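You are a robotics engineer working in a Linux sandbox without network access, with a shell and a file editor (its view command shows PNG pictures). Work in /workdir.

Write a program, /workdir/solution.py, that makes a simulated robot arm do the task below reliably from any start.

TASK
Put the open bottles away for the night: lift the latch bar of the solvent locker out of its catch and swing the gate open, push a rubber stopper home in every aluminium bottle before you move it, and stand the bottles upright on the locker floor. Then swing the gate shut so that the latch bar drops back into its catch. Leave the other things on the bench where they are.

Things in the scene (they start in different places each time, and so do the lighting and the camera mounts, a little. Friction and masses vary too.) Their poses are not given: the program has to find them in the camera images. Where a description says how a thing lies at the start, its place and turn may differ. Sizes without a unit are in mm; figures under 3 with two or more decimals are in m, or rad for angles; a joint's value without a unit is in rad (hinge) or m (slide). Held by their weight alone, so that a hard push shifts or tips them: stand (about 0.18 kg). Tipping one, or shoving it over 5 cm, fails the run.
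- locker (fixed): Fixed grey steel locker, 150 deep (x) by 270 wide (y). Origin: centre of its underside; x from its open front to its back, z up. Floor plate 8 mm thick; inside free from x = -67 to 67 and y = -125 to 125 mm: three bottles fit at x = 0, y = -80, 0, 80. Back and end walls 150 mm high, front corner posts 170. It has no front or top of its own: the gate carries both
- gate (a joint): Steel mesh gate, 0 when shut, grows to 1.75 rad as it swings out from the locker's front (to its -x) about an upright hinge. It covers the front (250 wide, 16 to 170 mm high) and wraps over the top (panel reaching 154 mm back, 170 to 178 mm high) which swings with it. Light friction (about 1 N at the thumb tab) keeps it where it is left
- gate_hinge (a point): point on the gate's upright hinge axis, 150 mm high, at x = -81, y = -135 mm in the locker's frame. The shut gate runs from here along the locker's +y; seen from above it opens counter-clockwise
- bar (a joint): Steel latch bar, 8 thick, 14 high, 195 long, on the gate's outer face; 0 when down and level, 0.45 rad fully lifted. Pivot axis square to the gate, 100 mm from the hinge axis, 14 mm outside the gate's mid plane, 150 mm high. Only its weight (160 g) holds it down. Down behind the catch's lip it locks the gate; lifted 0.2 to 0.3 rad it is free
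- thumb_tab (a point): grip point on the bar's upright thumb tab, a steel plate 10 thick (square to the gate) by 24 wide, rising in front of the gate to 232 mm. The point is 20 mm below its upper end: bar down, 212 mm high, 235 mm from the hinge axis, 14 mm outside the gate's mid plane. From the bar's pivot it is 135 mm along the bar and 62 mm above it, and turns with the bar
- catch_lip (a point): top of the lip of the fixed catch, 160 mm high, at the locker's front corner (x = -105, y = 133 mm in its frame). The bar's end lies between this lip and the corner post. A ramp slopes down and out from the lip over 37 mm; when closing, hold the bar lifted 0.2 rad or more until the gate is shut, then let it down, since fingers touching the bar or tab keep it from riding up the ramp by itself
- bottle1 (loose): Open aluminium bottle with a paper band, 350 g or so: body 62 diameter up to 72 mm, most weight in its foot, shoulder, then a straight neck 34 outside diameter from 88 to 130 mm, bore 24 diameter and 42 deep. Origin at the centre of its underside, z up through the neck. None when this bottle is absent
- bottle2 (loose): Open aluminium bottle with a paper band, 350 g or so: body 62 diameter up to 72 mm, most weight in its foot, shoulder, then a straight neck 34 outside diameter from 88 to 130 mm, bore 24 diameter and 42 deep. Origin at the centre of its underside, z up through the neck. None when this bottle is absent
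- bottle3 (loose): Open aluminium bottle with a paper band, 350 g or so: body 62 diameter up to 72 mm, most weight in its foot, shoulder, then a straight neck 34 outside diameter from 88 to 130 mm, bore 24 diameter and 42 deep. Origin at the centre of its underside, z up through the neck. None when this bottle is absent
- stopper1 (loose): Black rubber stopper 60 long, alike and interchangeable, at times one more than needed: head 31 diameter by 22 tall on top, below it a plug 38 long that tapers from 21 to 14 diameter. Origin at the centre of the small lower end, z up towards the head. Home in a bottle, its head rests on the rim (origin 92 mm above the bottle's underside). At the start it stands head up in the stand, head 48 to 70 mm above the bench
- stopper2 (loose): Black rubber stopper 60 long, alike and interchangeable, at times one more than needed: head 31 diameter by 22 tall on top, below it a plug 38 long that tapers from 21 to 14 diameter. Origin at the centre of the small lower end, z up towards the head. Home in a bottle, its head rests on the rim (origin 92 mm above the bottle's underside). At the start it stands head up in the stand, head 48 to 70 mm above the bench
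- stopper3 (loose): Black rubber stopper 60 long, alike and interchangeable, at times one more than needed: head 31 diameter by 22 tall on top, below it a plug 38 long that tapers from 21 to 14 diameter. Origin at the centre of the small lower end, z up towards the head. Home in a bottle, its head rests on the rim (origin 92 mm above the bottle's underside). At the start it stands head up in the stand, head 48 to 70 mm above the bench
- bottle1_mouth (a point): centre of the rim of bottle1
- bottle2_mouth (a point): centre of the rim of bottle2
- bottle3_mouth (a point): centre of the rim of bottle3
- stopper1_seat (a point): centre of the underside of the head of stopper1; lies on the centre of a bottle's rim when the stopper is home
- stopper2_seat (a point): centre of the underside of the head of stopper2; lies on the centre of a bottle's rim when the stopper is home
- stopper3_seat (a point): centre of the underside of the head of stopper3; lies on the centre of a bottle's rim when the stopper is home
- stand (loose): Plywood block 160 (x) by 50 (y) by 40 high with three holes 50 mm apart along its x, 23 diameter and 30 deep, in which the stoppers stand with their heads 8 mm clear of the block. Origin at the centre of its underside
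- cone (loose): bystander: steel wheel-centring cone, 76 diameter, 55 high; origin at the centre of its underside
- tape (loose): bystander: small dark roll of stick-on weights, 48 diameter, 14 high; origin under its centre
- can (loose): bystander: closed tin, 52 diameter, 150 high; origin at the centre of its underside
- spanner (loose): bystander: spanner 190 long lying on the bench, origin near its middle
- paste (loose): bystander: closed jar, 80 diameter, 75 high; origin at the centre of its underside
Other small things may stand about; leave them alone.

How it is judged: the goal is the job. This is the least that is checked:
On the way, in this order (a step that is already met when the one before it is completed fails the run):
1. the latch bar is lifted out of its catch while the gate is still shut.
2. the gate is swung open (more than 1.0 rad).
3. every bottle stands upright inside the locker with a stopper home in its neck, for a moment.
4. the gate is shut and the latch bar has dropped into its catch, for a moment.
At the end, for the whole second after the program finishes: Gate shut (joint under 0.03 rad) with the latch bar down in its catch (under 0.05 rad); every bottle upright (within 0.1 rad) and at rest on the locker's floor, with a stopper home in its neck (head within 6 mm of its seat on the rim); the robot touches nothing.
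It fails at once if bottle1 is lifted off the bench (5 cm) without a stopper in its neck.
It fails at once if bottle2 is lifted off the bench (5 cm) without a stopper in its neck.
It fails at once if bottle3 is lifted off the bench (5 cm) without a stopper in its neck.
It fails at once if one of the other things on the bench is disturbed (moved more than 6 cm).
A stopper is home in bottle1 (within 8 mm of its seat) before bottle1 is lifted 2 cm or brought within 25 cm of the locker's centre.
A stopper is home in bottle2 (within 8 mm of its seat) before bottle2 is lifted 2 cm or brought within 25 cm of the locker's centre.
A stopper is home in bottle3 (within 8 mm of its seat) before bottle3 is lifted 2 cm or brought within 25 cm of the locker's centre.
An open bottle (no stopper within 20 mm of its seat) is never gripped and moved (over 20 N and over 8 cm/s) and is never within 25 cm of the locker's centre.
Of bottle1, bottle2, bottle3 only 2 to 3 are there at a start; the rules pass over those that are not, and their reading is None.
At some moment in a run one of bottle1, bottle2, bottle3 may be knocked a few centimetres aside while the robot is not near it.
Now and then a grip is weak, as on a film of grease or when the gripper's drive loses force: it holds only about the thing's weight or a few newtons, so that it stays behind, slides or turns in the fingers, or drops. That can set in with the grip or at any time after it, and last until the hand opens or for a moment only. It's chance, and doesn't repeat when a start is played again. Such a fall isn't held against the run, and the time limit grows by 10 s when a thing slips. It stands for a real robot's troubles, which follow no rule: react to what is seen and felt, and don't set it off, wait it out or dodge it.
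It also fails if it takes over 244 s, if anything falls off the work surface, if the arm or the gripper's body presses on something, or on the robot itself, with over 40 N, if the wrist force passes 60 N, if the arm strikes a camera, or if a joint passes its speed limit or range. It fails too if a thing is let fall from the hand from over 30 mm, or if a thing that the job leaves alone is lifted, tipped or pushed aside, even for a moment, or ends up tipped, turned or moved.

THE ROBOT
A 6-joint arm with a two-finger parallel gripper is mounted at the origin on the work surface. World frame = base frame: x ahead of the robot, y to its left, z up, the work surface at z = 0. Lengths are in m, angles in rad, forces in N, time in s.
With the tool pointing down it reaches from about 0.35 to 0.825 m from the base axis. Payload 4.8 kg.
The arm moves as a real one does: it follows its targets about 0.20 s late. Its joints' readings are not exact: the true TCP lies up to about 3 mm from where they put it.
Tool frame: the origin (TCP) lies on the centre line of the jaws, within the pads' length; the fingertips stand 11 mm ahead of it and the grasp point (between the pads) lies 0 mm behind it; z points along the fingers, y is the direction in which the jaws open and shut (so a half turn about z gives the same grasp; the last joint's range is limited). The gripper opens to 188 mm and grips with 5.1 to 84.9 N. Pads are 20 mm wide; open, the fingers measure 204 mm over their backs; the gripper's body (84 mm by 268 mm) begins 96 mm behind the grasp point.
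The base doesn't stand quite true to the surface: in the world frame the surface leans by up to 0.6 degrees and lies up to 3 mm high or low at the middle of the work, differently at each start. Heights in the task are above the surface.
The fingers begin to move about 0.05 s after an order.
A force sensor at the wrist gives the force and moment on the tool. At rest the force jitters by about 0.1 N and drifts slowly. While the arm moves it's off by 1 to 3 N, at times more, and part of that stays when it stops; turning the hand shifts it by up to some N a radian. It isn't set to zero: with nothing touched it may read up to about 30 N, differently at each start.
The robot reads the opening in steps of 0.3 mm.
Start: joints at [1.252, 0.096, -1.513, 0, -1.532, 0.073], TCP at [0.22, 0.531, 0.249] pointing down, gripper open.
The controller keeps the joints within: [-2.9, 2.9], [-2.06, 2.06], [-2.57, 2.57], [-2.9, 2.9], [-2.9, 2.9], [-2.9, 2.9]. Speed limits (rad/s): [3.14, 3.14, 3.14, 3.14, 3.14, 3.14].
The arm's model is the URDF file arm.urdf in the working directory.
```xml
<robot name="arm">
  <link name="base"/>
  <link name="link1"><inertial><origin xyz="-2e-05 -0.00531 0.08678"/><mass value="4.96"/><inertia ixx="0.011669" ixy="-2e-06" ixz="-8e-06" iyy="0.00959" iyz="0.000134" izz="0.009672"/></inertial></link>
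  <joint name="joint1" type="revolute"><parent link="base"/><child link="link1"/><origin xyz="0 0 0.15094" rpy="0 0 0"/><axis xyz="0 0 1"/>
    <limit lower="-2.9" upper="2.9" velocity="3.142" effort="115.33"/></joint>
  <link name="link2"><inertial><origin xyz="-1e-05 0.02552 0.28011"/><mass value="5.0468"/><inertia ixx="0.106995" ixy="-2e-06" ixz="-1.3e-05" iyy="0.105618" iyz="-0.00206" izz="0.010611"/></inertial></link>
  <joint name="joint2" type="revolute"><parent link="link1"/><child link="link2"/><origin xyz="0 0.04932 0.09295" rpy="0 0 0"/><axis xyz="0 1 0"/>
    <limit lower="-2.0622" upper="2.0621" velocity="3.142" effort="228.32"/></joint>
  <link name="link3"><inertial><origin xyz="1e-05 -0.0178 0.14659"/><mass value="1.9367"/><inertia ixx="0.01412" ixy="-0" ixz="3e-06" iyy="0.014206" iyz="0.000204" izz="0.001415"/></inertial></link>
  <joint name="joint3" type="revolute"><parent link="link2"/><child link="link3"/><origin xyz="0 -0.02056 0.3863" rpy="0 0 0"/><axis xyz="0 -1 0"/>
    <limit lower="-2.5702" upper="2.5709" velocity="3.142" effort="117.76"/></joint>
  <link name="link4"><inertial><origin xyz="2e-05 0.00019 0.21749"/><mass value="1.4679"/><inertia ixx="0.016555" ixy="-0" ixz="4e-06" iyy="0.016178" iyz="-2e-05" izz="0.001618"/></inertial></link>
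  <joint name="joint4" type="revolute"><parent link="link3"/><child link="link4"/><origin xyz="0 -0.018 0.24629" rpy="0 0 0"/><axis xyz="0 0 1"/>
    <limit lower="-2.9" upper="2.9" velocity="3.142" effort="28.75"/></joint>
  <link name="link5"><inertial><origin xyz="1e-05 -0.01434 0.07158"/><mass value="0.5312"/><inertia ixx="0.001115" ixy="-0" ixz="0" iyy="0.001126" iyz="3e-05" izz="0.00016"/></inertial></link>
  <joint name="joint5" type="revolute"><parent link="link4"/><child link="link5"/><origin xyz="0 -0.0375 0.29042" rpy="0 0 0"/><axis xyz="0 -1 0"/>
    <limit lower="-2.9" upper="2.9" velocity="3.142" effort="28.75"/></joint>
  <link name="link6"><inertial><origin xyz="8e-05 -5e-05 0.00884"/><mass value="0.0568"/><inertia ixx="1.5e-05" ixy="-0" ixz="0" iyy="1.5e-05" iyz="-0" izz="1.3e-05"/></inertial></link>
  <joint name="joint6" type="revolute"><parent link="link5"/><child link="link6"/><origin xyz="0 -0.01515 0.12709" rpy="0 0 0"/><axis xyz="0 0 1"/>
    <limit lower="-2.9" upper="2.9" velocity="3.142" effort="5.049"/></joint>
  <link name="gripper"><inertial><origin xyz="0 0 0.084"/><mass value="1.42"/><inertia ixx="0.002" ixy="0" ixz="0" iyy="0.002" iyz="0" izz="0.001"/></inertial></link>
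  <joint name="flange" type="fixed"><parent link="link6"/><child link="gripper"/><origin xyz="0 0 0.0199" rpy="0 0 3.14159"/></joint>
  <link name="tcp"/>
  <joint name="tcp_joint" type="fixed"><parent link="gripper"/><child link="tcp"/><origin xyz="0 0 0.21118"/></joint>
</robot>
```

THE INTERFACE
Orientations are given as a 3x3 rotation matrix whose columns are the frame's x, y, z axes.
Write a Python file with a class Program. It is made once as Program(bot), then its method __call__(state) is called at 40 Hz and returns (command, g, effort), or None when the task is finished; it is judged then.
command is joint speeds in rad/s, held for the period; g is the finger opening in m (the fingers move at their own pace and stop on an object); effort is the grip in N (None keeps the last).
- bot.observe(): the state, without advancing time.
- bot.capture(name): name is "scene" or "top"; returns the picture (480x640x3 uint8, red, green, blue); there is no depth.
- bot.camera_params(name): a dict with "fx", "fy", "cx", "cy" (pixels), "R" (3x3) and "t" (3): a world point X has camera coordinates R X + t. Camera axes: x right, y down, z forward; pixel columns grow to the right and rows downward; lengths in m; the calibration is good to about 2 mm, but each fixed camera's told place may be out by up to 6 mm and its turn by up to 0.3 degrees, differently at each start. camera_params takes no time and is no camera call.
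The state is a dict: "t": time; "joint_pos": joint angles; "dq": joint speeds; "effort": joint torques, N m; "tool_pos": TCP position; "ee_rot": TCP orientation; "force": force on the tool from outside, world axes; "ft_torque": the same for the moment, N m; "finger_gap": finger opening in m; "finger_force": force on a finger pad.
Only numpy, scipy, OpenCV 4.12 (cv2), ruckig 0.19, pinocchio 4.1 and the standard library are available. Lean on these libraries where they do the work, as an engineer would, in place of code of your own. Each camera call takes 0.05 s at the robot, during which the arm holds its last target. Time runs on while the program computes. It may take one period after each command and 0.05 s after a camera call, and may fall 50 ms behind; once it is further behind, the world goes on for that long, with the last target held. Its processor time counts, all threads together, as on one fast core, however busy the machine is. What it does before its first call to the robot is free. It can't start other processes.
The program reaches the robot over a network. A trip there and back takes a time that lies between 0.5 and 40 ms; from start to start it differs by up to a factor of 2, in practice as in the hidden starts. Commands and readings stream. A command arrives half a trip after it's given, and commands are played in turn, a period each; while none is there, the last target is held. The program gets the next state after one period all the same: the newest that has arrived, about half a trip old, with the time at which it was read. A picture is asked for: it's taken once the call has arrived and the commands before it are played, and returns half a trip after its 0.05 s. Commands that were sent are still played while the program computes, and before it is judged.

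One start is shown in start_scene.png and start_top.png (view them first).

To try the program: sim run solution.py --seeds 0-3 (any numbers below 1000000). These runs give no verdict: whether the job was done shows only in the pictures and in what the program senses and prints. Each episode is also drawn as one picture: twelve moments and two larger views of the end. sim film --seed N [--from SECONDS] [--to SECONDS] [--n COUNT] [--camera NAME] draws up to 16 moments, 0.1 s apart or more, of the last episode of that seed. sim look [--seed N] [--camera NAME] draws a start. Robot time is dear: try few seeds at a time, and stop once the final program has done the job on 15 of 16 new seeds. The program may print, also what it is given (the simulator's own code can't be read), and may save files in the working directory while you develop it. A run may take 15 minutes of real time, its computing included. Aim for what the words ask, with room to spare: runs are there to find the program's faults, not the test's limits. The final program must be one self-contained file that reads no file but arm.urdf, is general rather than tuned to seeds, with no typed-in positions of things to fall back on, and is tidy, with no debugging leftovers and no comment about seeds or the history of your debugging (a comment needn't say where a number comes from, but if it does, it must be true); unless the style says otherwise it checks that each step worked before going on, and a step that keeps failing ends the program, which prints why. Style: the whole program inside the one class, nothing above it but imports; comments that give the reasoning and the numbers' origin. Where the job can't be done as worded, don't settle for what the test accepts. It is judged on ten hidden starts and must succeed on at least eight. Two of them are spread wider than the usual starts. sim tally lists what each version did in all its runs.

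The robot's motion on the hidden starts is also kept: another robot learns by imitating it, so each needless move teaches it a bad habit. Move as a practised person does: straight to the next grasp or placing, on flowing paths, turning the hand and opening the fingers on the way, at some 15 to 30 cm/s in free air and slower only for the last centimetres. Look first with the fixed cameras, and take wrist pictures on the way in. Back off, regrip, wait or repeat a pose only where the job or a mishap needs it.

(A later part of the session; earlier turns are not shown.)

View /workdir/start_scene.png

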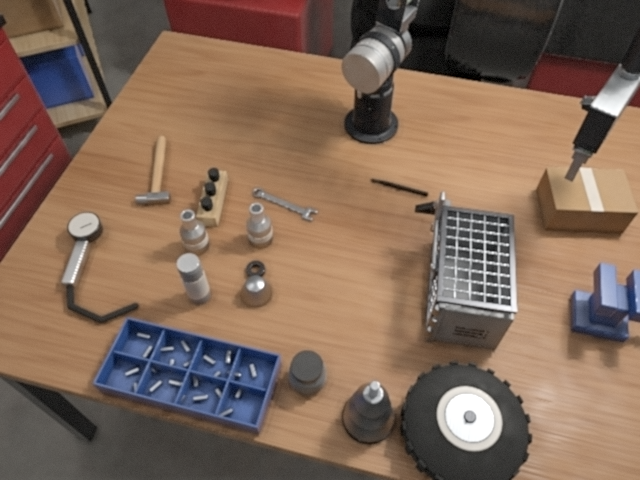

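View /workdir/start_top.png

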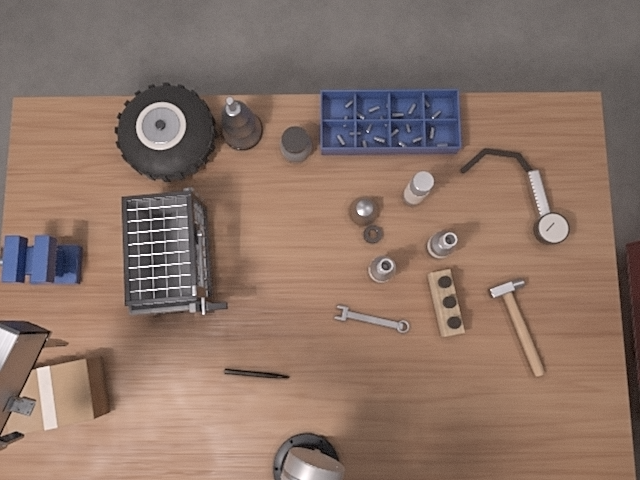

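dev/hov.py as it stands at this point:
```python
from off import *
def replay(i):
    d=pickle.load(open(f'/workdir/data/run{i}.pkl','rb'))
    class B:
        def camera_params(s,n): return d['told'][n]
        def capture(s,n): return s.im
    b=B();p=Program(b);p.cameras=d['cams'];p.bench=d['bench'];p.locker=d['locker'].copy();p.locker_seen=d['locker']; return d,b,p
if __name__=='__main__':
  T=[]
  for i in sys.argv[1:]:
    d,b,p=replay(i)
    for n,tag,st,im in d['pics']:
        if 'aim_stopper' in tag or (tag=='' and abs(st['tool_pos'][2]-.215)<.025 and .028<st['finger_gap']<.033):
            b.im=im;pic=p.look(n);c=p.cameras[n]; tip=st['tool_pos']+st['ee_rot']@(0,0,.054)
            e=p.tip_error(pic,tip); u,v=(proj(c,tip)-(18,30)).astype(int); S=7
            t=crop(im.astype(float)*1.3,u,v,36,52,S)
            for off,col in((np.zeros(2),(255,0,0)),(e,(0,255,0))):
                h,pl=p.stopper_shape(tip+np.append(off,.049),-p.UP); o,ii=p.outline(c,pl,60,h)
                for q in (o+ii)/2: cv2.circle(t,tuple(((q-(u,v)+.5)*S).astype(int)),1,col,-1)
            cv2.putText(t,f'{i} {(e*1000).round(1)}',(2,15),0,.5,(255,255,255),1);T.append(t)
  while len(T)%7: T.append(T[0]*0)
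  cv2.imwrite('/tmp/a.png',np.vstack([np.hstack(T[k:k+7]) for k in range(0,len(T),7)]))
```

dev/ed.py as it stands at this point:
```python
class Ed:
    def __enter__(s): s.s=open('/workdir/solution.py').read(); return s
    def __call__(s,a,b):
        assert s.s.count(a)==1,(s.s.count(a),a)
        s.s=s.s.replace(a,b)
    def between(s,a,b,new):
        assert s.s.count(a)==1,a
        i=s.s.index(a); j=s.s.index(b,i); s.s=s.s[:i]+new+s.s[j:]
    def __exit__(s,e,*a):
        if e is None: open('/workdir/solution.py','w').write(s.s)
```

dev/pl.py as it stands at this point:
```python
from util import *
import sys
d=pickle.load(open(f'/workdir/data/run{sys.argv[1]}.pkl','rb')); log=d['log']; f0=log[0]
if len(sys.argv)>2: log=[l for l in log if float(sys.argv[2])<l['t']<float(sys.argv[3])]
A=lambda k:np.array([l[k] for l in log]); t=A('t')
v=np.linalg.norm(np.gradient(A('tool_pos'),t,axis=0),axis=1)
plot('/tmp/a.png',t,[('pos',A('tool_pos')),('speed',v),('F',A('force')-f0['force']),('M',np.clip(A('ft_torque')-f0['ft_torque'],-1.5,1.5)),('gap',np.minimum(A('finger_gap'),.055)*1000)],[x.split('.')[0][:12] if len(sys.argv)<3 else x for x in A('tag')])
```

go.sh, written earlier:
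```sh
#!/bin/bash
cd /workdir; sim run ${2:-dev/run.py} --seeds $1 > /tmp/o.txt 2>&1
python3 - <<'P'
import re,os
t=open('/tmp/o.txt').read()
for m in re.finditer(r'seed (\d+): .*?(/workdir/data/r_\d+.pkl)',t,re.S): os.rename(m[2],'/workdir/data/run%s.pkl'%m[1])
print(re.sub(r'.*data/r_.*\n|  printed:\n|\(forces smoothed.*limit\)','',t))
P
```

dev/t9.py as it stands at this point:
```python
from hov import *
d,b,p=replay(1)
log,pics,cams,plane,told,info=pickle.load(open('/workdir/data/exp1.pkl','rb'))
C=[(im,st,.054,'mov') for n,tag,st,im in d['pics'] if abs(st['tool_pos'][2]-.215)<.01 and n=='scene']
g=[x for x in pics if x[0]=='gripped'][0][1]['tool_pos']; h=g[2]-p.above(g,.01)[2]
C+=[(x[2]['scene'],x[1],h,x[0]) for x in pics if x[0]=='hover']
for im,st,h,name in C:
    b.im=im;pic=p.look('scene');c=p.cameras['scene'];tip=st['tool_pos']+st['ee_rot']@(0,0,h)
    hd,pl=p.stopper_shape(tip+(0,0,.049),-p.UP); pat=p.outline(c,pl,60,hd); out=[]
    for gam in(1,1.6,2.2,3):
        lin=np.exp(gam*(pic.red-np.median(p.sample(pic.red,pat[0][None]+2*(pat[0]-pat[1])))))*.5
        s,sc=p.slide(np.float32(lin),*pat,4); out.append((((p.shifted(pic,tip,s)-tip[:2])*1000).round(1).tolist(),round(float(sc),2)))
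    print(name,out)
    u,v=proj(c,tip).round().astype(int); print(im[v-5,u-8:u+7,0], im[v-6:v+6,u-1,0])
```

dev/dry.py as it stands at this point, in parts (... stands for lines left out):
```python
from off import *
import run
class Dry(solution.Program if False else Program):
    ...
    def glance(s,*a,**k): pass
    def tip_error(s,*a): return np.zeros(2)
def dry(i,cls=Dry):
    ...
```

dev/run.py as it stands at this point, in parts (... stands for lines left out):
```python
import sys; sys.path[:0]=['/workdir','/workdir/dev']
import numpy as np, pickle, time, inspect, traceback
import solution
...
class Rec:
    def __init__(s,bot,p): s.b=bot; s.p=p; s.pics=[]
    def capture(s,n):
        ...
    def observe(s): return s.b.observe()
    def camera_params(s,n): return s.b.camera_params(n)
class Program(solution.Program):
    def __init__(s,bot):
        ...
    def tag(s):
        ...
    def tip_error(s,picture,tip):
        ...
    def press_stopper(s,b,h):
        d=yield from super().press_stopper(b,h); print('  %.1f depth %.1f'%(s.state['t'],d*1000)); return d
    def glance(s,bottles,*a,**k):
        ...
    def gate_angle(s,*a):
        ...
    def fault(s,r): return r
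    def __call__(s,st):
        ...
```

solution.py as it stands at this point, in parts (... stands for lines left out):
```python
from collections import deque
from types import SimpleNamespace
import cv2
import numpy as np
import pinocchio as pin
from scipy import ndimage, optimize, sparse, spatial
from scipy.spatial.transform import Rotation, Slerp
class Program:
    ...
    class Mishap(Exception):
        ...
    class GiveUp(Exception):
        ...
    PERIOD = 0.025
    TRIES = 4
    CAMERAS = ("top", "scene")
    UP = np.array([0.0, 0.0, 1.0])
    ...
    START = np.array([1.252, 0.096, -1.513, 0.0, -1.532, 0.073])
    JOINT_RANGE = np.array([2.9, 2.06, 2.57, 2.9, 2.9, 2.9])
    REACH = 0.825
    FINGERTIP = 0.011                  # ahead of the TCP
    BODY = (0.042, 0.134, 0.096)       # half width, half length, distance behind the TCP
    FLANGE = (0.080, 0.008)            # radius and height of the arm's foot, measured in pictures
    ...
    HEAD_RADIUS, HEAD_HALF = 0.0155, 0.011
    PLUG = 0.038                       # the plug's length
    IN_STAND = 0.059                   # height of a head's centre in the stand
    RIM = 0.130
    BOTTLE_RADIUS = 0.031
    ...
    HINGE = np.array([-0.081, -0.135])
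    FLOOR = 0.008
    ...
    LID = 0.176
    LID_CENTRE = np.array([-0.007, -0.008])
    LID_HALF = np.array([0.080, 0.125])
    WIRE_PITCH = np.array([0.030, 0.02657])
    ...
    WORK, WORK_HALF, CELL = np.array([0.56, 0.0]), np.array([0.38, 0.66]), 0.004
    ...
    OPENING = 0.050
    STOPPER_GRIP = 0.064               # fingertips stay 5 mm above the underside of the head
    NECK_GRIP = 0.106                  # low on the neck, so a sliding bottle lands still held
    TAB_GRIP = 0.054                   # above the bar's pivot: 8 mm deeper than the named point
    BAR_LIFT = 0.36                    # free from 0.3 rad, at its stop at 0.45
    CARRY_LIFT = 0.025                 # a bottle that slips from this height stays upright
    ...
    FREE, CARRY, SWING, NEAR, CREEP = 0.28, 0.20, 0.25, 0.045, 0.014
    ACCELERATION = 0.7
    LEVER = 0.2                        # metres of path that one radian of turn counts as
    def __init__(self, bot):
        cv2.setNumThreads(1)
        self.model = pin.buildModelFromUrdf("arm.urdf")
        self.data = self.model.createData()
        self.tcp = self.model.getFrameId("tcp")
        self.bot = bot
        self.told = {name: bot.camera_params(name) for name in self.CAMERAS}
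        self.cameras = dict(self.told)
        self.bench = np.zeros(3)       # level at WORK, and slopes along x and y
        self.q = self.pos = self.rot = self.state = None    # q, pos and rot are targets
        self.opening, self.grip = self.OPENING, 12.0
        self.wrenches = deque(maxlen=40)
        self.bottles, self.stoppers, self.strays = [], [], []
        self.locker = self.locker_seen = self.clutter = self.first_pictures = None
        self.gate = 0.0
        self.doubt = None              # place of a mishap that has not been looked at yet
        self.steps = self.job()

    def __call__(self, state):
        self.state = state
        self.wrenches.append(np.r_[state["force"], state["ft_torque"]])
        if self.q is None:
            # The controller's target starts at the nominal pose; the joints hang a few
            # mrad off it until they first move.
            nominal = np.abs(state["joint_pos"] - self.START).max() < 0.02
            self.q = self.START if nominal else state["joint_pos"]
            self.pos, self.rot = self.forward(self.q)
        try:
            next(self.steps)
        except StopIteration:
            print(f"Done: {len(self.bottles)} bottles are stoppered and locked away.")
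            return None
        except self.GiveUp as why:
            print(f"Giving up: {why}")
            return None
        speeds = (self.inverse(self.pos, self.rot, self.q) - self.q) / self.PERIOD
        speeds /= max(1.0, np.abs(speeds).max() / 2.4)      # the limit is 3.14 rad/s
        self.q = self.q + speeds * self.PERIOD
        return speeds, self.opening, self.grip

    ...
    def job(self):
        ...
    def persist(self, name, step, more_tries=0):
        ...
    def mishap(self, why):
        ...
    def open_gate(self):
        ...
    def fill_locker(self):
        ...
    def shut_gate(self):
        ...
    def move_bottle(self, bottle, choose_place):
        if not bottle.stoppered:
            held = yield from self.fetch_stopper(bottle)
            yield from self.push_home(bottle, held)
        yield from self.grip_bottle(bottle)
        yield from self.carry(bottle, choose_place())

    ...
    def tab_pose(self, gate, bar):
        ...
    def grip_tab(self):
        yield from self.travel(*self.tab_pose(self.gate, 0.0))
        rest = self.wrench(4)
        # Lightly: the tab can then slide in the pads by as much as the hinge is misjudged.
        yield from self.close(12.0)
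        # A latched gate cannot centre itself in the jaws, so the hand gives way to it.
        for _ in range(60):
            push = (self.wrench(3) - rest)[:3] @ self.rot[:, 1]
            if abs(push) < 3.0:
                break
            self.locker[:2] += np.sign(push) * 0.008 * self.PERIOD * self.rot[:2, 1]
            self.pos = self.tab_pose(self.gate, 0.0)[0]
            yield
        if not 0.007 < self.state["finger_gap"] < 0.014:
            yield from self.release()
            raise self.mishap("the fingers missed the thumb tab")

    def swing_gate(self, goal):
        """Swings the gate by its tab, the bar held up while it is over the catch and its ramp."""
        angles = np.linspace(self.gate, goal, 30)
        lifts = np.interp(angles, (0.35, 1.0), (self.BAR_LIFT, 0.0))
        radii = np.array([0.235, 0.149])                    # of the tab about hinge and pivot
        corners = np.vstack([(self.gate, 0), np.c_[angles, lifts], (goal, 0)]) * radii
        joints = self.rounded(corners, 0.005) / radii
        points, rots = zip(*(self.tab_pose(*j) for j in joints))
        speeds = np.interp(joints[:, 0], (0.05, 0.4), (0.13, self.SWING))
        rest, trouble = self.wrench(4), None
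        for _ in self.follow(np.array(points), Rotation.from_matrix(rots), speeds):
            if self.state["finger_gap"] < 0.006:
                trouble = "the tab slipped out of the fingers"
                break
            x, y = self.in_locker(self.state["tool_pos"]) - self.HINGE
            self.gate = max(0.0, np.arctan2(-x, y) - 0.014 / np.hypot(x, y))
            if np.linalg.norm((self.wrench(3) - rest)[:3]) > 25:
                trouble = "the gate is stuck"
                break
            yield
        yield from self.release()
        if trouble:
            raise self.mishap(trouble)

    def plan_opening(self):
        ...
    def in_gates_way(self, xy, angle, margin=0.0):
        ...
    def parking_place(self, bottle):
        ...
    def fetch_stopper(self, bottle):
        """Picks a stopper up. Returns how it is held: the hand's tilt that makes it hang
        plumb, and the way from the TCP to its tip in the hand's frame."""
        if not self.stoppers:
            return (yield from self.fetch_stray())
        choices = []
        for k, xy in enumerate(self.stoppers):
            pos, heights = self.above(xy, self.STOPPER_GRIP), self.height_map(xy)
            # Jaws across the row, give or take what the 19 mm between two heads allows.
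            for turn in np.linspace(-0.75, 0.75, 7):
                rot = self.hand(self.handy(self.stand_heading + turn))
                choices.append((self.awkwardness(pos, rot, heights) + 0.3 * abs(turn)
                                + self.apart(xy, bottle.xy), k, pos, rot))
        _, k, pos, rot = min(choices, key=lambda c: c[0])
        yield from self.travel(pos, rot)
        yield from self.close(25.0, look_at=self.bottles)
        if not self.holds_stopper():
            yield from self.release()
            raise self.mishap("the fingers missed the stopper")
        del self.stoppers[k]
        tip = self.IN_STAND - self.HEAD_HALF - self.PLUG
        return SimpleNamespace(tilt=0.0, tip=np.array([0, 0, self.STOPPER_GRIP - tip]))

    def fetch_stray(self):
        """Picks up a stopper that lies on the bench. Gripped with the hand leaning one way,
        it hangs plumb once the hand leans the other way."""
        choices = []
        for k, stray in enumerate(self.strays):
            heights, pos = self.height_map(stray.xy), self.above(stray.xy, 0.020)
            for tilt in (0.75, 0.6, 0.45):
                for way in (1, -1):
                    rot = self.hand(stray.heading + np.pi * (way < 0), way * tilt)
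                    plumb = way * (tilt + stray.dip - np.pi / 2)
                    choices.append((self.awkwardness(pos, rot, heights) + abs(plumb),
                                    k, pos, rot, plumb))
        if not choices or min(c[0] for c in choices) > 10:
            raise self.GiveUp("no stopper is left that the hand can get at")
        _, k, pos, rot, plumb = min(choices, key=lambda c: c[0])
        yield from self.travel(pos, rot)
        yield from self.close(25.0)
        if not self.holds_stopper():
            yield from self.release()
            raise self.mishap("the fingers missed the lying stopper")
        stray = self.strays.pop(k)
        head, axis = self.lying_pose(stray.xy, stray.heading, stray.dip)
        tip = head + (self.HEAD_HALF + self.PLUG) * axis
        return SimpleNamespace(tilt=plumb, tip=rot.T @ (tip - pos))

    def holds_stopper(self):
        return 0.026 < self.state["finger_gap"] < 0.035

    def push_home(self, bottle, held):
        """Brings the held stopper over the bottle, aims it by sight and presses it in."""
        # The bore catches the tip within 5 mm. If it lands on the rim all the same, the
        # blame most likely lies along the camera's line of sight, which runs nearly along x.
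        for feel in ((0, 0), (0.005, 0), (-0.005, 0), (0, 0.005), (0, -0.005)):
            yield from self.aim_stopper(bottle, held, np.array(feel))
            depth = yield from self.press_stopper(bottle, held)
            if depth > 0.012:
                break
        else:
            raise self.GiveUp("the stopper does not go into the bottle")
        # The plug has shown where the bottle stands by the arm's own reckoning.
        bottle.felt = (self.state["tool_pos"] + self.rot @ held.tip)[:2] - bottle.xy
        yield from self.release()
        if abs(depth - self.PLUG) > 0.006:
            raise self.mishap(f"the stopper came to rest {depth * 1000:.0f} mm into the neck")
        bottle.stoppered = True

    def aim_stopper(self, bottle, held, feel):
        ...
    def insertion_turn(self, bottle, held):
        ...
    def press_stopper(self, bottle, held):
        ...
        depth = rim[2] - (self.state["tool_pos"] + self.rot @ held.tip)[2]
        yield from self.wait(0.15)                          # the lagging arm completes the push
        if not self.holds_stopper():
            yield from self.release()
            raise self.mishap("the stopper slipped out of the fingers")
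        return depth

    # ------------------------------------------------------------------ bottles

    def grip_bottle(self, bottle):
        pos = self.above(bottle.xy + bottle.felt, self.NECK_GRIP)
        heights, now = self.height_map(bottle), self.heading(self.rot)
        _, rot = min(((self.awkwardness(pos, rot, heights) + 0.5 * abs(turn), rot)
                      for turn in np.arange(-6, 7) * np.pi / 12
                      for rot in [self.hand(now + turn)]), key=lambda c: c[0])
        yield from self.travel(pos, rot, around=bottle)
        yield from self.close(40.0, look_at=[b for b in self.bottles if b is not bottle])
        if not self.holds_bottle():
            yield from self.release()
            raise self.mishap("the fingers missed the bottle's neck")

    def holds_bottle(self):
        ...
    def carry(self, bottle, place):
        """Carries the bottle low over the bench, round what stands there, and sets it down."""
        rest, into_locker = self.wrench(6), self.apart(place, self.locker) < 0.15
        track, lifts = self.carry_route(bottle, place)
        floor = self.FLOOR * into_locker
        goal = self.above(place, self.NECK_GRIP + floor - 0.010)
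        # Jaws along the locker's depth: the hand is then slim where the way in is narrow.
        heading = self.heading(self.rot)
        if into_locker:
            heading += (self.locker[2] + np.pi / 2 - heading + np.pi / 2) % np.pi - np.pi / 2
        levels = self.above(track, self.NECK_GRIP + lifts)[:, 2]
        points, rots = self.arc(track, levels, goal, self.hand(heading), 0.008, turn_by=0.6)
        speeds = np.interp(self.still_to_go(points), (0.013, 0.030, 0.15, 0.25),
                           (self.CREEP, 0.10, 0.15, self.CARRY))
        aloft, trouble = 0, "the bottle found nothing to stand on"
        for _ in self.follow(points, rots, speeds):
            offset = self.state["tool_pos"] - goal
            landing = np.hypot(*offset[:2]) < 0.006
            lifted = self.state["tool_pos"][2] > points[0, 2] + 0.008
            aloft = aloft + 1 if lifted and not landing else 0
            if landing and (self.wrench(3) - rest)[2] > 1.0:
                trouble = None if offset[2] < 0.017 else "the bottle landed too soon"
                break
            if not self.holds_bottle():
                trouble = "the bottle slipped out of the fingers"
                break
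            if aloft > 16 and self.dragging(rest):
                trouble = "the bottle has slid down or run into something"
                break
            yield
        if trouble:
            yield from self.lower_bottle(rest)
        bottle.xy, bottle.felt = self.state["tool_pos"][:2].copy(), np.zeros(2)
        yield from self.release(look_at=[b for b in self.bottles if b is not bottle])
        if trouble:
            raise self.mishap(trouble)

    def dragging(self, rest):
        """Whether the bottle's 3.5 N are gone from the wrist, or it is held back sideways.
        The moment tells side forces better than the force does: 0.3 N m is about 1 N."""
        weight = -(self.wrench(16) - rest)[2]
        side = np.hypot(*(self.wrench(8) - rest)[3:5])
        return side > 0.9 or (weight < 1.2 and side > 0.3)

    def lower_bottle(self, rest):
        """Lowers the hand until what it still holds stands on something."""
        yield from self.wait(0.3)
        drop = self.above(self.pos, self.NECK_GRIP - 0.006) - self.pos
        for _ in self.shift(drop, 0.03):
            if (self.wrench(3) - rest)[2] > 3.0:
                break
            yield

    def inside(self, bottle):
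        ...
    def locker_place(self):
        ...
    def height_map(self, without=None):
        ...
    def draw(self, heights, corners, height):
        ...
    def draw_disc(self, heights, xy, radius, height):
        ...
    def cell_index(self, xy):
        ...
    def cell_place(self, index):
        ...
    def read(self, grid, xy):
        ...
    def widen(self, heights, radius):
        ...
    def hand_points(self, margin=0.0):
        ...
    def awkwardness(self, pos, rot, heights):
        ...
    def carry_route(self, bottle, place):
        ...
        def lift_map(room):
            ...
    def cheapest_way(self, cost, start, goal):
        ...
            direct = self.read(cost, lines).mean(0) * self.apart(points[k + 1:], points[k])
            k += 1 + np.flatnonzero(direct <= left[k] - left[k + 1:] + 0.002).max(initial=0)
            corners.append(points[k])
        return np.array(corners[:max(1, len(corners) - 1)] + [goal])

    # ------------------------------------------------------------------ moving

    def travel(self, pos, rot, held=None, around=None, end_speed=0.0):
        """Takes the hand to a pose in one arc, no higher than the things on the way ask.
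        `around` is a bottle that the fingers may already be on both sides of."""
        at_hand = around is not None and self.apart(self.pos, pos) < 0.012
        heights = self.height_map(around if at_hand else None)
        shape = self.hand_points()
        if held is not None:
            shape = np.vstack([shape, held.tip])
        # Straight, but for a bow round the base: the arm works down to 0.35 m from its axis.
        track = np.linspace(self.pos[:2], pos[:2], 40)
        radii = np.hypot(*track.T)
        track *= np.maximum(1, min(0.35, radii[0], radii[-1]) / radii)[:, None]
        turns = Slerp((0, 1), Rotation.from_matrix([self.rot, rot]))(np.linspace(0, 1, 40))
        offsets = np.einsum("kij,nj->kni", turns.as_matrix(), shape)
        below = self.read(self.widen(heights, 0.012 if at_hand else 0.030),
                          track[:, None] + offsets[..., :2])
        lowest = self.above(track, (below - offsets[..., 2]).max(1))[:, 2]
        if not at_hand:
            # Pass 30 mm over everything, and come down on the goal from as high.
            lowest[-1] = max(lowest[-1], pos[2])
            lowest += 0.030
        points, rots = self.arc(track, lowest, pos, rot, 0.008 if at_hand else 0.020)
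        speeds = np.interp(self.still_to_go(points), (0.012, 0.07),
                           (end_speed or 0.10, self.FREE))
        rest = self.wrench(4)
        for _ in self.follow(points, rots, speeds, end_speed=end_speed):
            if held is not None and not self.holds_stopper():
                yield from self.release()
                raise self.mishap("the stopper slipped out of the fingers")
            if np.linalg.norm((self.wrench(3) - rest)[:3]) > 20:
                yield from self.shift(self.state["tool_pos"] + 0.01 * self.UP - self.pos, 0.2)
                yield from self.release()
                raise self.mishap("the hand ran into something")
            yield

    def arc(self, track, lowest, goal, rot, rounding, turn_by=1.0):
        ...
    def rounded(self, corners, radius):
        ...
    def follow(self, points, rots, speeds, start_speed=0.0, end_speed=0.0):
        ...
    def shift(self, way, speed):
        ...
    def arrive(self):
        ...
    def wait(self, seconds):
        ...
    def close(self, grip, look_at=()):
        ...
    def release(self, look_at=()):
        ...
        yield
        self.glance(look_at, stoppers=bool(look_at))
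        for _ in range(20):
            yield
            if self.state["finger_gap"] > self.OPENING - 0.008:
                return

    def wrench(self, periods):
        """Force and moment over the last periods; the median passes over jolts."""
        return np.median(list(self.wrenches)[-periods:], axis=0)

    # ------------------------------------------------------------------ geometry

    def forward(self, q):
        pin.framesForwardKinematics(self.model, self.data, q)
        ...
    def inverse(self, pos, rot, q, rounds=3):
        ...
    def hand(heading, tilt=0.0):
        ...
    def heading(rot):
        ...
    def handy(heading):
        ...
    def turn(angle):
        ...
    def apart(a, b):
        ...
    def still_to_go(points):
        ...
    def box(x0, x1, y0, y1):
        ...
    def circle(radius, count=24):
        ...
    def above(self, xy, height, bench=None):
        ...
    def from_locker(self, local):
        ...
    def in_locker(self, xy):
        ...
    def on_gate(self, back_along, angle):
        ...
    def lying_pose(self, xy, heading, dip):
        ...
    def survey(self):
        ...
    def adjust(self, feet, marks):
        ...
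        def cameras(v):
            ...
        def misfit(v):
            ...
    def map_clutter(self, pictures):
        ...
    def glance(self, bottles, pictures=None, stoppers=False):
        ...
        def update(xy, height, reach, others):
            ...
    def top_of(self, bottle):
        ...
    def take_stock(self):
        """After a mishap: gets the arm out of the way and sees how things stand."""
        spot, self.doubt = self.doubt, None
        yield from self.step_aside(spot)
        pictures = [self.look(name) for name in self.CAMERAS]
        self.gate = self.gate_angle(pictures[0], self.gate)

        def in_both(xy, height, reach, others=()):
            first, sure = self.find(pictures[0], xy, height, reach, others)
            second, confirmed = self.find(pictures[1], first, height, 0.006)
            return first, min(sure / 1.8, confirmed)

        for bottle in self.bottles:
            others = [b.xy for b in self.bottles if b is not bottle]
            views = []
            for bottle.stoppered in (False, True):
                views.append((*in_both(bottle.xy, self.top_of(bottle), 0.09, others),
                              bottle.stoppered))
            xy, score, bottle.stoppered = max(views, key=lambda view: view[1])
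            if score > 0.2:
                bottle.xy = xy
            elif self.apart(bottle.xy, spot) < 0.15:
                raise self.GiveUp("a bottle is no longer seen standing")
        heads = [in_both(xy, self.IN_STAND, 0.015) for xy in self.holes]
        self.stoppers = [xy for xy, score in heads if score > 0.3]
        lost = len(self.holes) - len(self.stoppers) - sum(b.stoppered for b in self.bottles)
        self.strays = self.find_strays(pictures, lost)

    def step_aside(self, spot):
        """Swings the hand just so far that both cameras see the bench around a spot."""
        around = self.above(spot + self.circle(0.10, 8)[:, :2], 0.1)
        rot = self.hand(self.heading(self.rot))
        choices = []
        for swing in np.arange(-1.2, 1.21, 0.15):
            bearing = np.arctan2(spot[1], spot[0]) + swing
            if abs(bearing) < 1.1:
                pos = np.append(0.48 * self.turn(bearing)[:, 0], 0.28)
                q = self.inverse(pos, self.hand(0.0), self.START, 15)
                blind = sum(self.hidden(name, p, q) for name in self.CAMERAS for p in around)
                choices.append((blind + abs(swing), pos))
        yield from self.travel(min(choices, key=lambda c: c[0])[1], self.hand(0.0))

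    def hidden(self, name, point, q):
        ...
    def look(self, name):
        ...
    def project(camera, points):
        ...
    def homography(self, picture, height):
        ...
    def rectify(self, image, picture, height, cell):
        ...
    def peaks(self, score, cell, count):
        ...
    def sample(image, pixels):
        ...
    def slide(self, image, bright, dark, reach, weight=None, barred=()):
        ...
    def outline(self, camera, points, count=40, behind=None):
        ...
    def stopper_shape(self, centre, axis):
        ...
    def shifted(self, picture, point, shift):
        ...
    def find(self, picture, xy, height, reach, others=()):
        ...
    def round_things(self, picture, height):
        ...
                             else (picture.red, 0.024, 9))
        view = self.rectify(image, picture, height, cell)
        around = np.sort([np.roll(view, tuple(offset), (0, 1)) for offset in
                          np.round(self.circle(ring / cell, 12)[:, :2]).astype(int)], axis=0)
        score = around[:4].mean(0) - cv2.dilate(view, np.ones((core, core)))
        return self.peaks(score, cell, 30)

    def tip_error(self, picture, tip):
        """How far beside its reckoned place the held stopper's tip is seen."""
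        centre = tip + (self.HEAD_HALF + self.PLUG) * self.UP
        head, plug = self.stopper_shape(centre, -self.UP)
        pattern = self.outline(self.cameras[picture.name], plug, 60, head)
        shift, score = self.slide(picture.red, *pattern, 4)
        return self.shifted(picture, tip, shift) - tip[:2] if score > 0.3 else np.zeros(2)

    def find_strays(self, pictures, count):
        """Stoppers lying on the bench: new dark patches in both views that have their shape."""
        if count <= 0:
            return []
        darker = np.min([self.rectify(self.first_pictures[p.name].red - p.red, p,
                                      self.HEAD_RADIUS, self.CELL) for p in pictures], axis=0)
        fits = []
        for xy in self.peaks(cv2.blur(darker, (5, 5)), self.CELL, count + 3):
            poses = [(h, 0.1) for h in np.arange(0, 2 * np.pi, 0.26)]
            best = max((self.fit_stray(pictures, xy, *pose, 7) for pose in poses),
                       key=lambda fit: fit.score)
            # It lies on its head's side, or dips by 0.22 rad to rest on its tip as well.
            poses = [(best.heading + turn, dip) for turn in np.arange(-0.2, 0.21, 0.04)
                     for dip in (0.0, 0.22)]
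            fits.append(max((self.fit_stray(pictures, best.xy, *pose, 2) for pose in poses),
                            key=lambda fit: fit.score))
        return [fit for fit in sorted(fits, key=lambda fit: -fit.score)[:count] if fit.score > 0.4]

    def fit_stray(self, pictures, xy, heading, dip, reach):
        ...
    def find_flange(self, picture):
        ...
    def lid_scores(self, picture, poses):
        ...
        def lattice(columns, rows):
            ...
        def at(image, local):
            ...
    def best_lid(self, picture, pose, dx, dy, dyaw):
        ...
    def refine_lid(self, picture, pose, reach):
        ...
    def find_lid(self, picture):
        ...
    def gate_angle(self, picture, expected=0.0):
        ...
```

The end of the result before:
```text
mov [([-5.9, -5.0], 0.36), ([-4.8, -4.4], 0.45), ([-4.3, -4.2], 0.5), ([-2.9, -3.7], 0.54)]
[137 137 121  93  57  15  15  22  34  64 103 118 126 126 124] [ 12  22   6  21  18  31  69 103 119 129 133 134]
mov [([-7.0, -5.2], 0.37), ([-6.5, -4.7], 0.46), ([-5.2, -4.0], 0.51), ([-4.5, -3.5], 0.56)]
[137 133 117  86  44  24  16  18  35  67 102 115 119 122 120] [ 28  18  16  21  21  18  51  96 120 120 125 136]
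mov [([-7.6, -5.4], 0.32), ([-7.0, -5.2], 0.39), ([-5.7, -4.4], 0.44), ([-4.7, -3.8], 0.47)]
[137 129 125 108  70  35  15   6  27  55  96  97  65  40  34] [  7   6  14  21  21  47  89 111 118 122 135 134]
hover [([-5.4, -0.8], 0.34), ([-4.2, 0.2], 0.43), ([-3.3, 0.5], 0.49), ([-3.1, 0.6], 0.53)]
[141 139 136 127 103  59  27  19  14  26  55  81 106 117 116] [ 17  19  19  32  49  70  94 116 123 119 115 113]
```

```bash
cd /workdir/dev; cat > t9.py <<'E'
from hov import *
d,b,p=replay(1)
log,pics,cams,plane,told,info=pickle.load(open('/workdir/data/exp1.pkl','rb'))
C=[]
for n,tag,st,im in d['pics']:
    if abs(st['tool_pos'][2]-.215)<.01 and n=='scene':
        prev=[l for l in d['log'] if l['t']<st['t']][-1]; f=.05/(st['t']-prev['t'])
        C.append((im,dict(st,tool_pos=st['tool_pos']*(1-f)+f*prev['tool_pos']),.054,'mov'))
g=[x for x in pics if x[0]=='gripped'][0][1]['tool_pos']; h=g[2]-p.above(g,.01)[2]
C+=[(x[2]['scene'],x[1],h,x[0]) for x in pics if x[0]=='hover']
for L in(.008,.012,.02):
  for im,st,h,name in C:
    b.im=im;pic=p.look('scene');c=p.cameras['scene'];tip=st['tool_pos']+st['ee_rot']@(0,0,h)
    hd,pl=p.stopper_shape(tip+(0,0,.049),-p.UP); pat=np.array(p.outline(c,pl,80,hd)); out=[]
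    keep=p.apart(pat.mean(0),proj(c,tip))<(L*.6+.007)/.0025; pat=pat[:,keep]
    for gam in(1,1.6,2.2,3):
        lin=np.exp(gam*(pic.red-np.median(p.sample(pic.red,pat[0][None]+2*(pat[0]-pat[1])))))*.5
        s,sc=p.slide(np.float32(lin),*pat,4); out.append((((p.shifted(pic,tip,s)-tip[:2])*1000).round(1).tolist(),round(float(sc),2)))
    print(L,keep.sum(),name,out)
E
python3 t9.py
```

```text
0.008 27 mov [([-4.9, -3.9], 0.36), ([-3.3, -3.3], 0.45), ([-3.1, -3.0], 0.51), ([-2.3, -2.7], 0.54)]
0.008 27 mov [([-4.5, -3.5], 0.37), ([-4.2, -3.4], 0.46), ([-3.1, -3.0], 0.52), ([-2.0, -2.6], 0.57)]
0.008 27 mov [([-4.8, -4.6], 0.31), ([-4.0, -4.3], 0.38), ([-2.7, -3.6], 0.43), ([-2.4, -3.5], 0.47)]
0.008 27 hover [([-5.2, -0.2], 0.35), ([-4.5, 0.3], 0.44), ([-3.4, 0.7], 0.5), ([-3.1, 0.8], 0.55)]
0.012 32 mov [([-4.9, -3.9], 0.36), ([-3.4, -3.1], 0.45), ([-3.1, -3.0], 0.5), ([-1.8, -2.3], 0.54)]
0.012 32 mov [([-4.4, -3.7], 0.36), ([-4.2, -3.4], 0.46), ([-3.1, -3.0], 0.52), ([-2.0, -2.6], 0.57)]
0.012 32 mov [([-11.7, -9.0], 0.31), ([-4.5, -4.5], 0.38), ([-2.7, -3.6], 0.43), ([-2.4, -3.5], 0.47)]
0.012 31 hover [([-5.5, -0.5], 0.35), ([-4.7, -0.0], 0.44), ([-3.4, 0.7], 0.49), ([-3.1, 0.8], 0.54)]
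0.02 39 mov [([-4.9, -3.9], 0.36), ([-3.4, -2.9], 0.45), ([-2.6, -2.6], 0.5), ([-1.5, -2.2], 0.54)]
0.02 39 mov [([-4.5, -3.5], 0.37), ([-4.2, -3.4], 0.46), ([-3.1, -3.0], 0.51), ([-2.0, -2.6], 0.56)]
0.02 39 mov [([-5.1, -4.7], 0.31), ([-4.5, -4.5], 0.39), ([-3.2, -3.8], 0.43), ([-2.4, -3.5], 0.47)]
0.02 39 hover [([-5.5, -0.5], 0.35), ([-4.6, -0.2], 0.43), ([-3.3, 0.5], 0.49), ([-3.1, 0.6], 0.53)]
```

```bash
cd /workdir/dev; python3 - <<'E'
from ed import Ed
with Ed() as rep:
    rep.between("    def tip_error","    def find_strays",'''    def tip_error(self, picture, tip):
        """How far beside its reckoned place the held stopper's tip is seen."""
        camera = self.cameras[picture.name]
        head, plug = self.stopper_shape(tip + (self.HEAD_HALF + self.PLUG) * self.UP, -self.UP)
        pattern = np.array(self.outline(camera, plug, 80, head))
        bright, dark = pattern[:, self.apart(pattern.mean(0), self.project(camera, tip)) < 6]
        # Blur shrinks a dark shape, except in linear light (gamma 2.2); on a tapering plug
        # that would pass for a shift along it.
        around = np.median(self.sample(picture.red, (3 * bright - 2 * dark)[None]))
        shift, score = self.slide(0.5 * np.exp(2.2 * (picture.red - around)), bright, dark, 3.5)
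        return self.shifted(picture, tip, shift) - tip[:2] if score > 0.25 else np.zeros(2)

''')
    rep('''        self.wrenches = deque(maxlen=40)
''','''        self.wrenches = deque(maxlen=40)
        self.zero = None               # the wrist's reading when last it touched nothing
        self.held = None               # how a stopper is held, if one is
''')
    rep('''            self.pos, self.rot = self.forward(self.q)
''','''            self.pos, self.rot = self.forward(self.q)
            self.zero = self.wrenches[0]
''')
    rep('''            held = yield from self.fetch_stopper(bottle)
            yield from self.push_home(bottle, held)
''','''            if self.held is None:
                yield from self.fetch_stopper(bottle) if self.stoppers else self.fetch_stray()
            yield from self.push_home(bottle)
''')
    rep('''        rest = self.wrench(4)
        # Lightly''','''        # Lightly''')
    rep("(self.wrench(3) - rest)[:3] @ self.rot[:, 1]","self.load(3)[:3] @ self.rot[:, 1]")
    rep("        rest, trouble = self.wrench(4), None\n","        trouble = None\n")
    rep("np.linalg.norm((self.wrench(3) - rest)[:3]) > 25","np.linalg.norm(self.load(3)[:3]) > 25")
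    rep('''        """Picks a stopper up. Returns how it is held: the hand's tilt that makes it hang
        plumb, and the way from the TCP to its tip in the hand's frame."""
        if not self.stoppers:
            return (yield from self.fetch_stray())
''','''        """Takes a stopper from the stand. `held` then has the hand's tilt that makes it hang
        plumb, and the way from the TCP to its tip in the hand's frame."""
''')
    rep("        return SimpleNamespace(tilt=0.0,","        self.held = SimpleNamespace(tilt=0.0,")
    rep("        return SimpleNamespace(tilt=plumb,","        self.held = SimpleNamespace(tilt=plumb,")
    rep.between("    def push_home","    # ------------------------------------------------------------------ bottles",'''    def check_stopper(self):
        if self.held is not None and not self.holds_stopper():
            self.held, self.opening = None, self.OPENING
            raise self.mishap("the stopper slipped out of the fingers")

    def push_home(self, bottle):
        """Brings the held stopper over the bottle, aims it by sight and presses it in."""
        # The bore catches the tip within 5 mm. If it lands on the rim all the same, the
        # blame most likely lies along the camera's line of sight, which runs nearly along x.
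        for feel in ((0, 0), (0, 0), (0.005, 0), (-0.005, 0), (0, 0.005), (0, -0.005)):
            aim = yield from self.aim_stopper(bottle)
            depth = yield from self.press_stopper(bottle, aim + feel)
            if depth > 0.012:
                break
            print(f"{self.state['t']:.1f} s: the stopper landed on the rim")
            yield from self.shift(0.025 * self.UP, self.FREE)
        else:
            raise self.GiveUp("the stopper does not go into the bottle")
        # The plug has shown where the bottle stands by the arm's own reckoning.
        bottle.felt = (self.pos + self.rot @ self.held.tip)[:2] - bottle.xy
        self.held = None
        yield from self.release()
        if abs(depth - self.PLUG) > 0.006:
            raise self.mishap(f"the stopper came to rest {depth * 1000:.0f} mm into the neck")
        bottle.stoppered = True

    def aim_stopper(self, bottle):
        """Flies to the bottle and starts down. On the way one picture shows tip and mouth
        together, so that errors of camera and arm drop out. Returns where to aim the tip."""
        for _ in range(self.TRIES):
            expected, rot = bottle.xy.copy(), self.insertion_turn(bottle)
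            # The target runs 10 mm ahead of the arm, so the tip is 35 mm up for the picture.
            over = self.above(expected, self.RIM + 0.025)
            yield from self.travel(over - rot @ self.held.tip, rot, end_speed=self.NEAR)
            picture = self.look("scene")
            # The picture is 0.05 s older than the reading that comes with it.
            before, after = self.state, self.bot.observe()
            share = 0.05 / max(after["t"] - before["t"], 0.05)
            tcp = share * before["tool_pos"] + (1 - share) * after["tool_pos"]
            error = self.tip_error(picture, tcp + rot @ self.held.tip)
            self.glance(self.bottles, {"scene": picture})
            if self.apart(bottle.xy, expected) < 0.008:
                # The jaws centre a stopper, so only along the pads can it sit off; the rest
                # of the error is the arm's against the camera.
                along_pads = self.turn(self.heading(rot))[:, 0]
                in_hand = (error @ along_pads) * along_pads
                self.held.tip = self.held.tip + rot.T @ np.append(in_hand, 0)
                return bottle.xy - (error - in_hand)
        raise self.GiveUp("the bottle does not stay where it was seen")

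    def insertion_turn(self, bottle):
        """The hand's turn over the bottle: as it is, if that is clear and hides nothing."""
        seat, heights = self.above(bottle.xy, self.RIM - self.PLUG), self.height_map(bottle)

        def cost(turn):
            rot = self.hand(self.heading(self.rot) + turn, self.held.tilt)
            pos = seat - rot @ self.held.tip
            q = self.inverse(pos + 0.07 * self.UP, rot, self.q, 12)
            return (self.awkwardness(pos, rot, heights)
                    + 3 * self.hidden("scene", seat + 0.075 * self.UP, q))

        return self.hand(self.heading(self.rot) + self.least_turn(cost, 12), self.held.tilt)

    @staticmethod
    def least_turn(cost, steps):
        """The best of the turns up to `steps` times 15 degrees either way; small ones are
        preferred, and tried first to save time."""
        best = (np.inf, 0.0)
        for turn in sorted(np.arange(-steps, steps + 1) * np.pi / 12, key=abs):
            if 0.5 * abs(turn) < best[0]:
                best = min(best, (0.5 * abs(turn) + cost(turn), turn))
        return best[1]

    def press_stopper(self, bottle, aim):
        """Goes on down until the stopper resists. Returns how far the tip got into the neck."""
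        rim, to_tip = self.above(bottle.xy, self.RIM)[2], self.rot @ self.held.tip
        corners = np.array([(*aim, rim + 0.012), (*aim, rim - self.PLUG - 0.010)]) - to_tip
        points = self.rounded(np.vstack([self.pos, corners]), 0.003)
        speeds = np.interp(self.still_to_go(points), (0.011, 0.017), (self.CREEP, self.NEAR))
        for _ in self.follow(points, self.rot, speeds, start_speed=self.NEAR):
            self.check_stopper()
            if self.load(3)[2] > 4.5:
                break
            yield
        depth = rim - (self.state["tool_pos"] + to_tip)[2]
        if depth > 0.012:
            yield from self.wait(0.15)                      # the lagging arm completes the push
        return depth

''')
    rep('''        _, rot = min(((self.awkwardness(pos, rot, heights) + 0.5 * abs(turn), rot)
                      for turn in np.arange(-6, 7) * np.pi / 12
                      for rot in [self.hand(now + turn)]), key=lambda c: c[0])
        yield from self.travel(pos, rot, around=bottle)
''','''        turn = self.least_turn(lambda t: self.awkwardness(pos, self.hand(now + t), heights), 9)
        yield from self.travel(pos, self.hand(now + turn), around=bottle)
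''')
    rep("rest, into_locker = self.wrench(6), self.apart","into_locker = self.apart")
    rep("(self.wrench(3) - rest)[2] > 1.0","self.load(3)[2] > 1.0")
    rep("self.dragging(rest)","self.dragging()"); rep("def dragging(self, rest)","def dragging(self)")
    rep("self.lower_bottle(rest)","self.lower_bottle()"); rep("def lower_bottle(self, rest)","def lower_bottle(self)")
    rep("-(self.wrench(16) - rest)[2]","-self.load(16)[2]"); rep("(self.wrench(8) - rest)[3:5]","self.load(8)[3:5]")
    rep("(self.wrench(3) - rest)[2] > 3.0","self.load(3)[2] > 3.0")
    rep("def travel(self, pos, rot, held=None, around","def travel(self, pos, rot, around")
    rep('''        if held is not None:
            shape = np.vstack([shape, held.tip])''','''        if self.held is not None:
            shape = np.vstack([shape, self.held.tip])''')
    rep.between('''        rest = self.wrench(4)
        for _ in self.follow(points, rots, speeds, end_speed''',"    def arc(",'''        for _ in self.follow(points, rots, speeds, end_speed=end_speed):
            self.check_stopper()
            if np.linalg.norm(self.load(3)[:3]) > 20:
                yield from self.shift(self.state["tool_pos"] + 0.01 * self.UP - self.pos, 0.2)
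                raise self.mishap("the hand ran into something")
            yield
        # The sensor's zero wanders by a few N; anything more is a real touch.
        if np.linalg.norm(self.load(8)[:3]) < 7:
            self.zero = self.zero + self.load(8)

''')
    rep('''    def wrench(self, periods):
        """Force and moment over the last periods; the median passes over jolts."""
        return np.median(list(self.wrenches)[-periods:], axis=0)''','''    def load(self, periods):
        """Force and moment on the hand over the last periods; the median passes over jolts."""
        return np.median(list(self.wrenches)[-periods:], axis=0) - self.zero''')
    rep('''        lost = len(self.holes) - len(self.stoppers) - sum(b.stoppered for b in self.bottles)
        self.strays = self.find_strays(pictures, lost)''','''        in_use = sum(b.stoppered for b in self.bottles) + (self.held is not None)
        self.strays = self.find_strays(pictures, len(self.holes) - len(self.stoppers) - in_use)''')
    rep('''        rot = self.hand(self.heading(self.rot))
        choices = []
        for swing''','''        choices = []
        for swing''')
E
python3 - <<'E'
s=open('run.py').read()
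s=s.replace('''print('  %.1f depth %.1f'%(s.state['t'],d*1000)); return d''','''
        L=[l for l in s.log if l['tag'].endswith('press_stopper') and l['t']>s.state['t']-3]; z=s.state['tool_pos'][2]
        M=np.array([l['ft_torque']-s.zero[3:] for l in L]); Z=np.array([l['tool_pos'][2]-z for l in L]); hit=(np.hypot(M[:,0],M[:,1])>.12)&(Z>.0015)&(Z<.039)
        m=np.median(M[hit],0) if hit.sum()>1 else None
        print('  %.1f depth %.1f'%(s.state['t'],d*1000), '' if m is None else 'off %s'%(np.round((1.5+Z[hit].max()*92)*np.array([m[1],-m[0]])/np.hypot(m[0],m[1]),1))); return d''').replace("super().press_stopper(b,h); \n","super().press_stopper(b,h)\n")
open('run.py','w').write(s)
E
python3 dry.py 8 ; ./go.sh 1-2; python3 pl.py 2
```

View /tmp/a.png

```text
Done: 3 bottles are stoppered and locked away.
8 T 59.425 vmax [0.77 0.72 0.9  0.31 0.59 1.25] qmax [1.25 0.51 2.12 0.1  1.86 1.66] err 0.0
[('fetch_stopper.travel', 1.91), ('carry', 0.13), ('fetch_stopper.travel', 0.13)]
seed 1: stopped at 36.73 s: the force at the wrist passed 60 N (36.73 s, 0.46 s of it while the program computed)
  peaks : {'wrist_N': 60.59, 'joint_speed': 0.36}
      12.6 tip err [-2.6 -2.6]
      14.8 depth 38.6 off [1.  2.8]
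      26.4 moved [4.9 0. ]
      28.3 tip err [-2.6 -1.9]
      30.4 depth 39.7 off [0.8 2.1]
    31.8 s, filling the locker: the hand ran into something
      gate seen 1.470 reckoned 1.491
seed 2: ran (60.94 s, 0.21 s of it while the program computed)
  peaks : {'wrist_N': 17.94, 'joint_speed': 0.4}
      12.6 tip err [-1.7 -0.5]
      14.7 depth 38.2 off [2.2 1.3]
      27.1 tip err [0.2 0.5]
      29.1 depth 38.3 
      41.4 tip err [ 0.3 -0.1]
      43.5 depth 38.3 
      gate seen 0.000 reckoned 0.000
    Done: 3 bottles are stoppered and locked away.
      locker felt [0. 0. 0.] in [array([ 6., -5.]), array([ 9., 74.]), array([  7., -78.])]
seed 1 drawn, picture: /workdir/pics/film_22_1.png
seed 2 drawn, picture: /workdir/pics/film_22_2.png
2 run

Traceback (most recent call last):
  File "/workdir/dev/pl.py", line 3, in <module>
    d=pickle.load(open(f'/workdir/data/run{sys.argv[1]}.pkl','rb')); log=d['log']; f0=log[0]
                  ~~~~^^^^^^^^^^^^^^^^^^^^^^^^^^^^^^^^^^^^^^^^^^^^
FileNotFoundError: [Errno 2] No such file or directory: '/workdir/data/run2.pkl'
```

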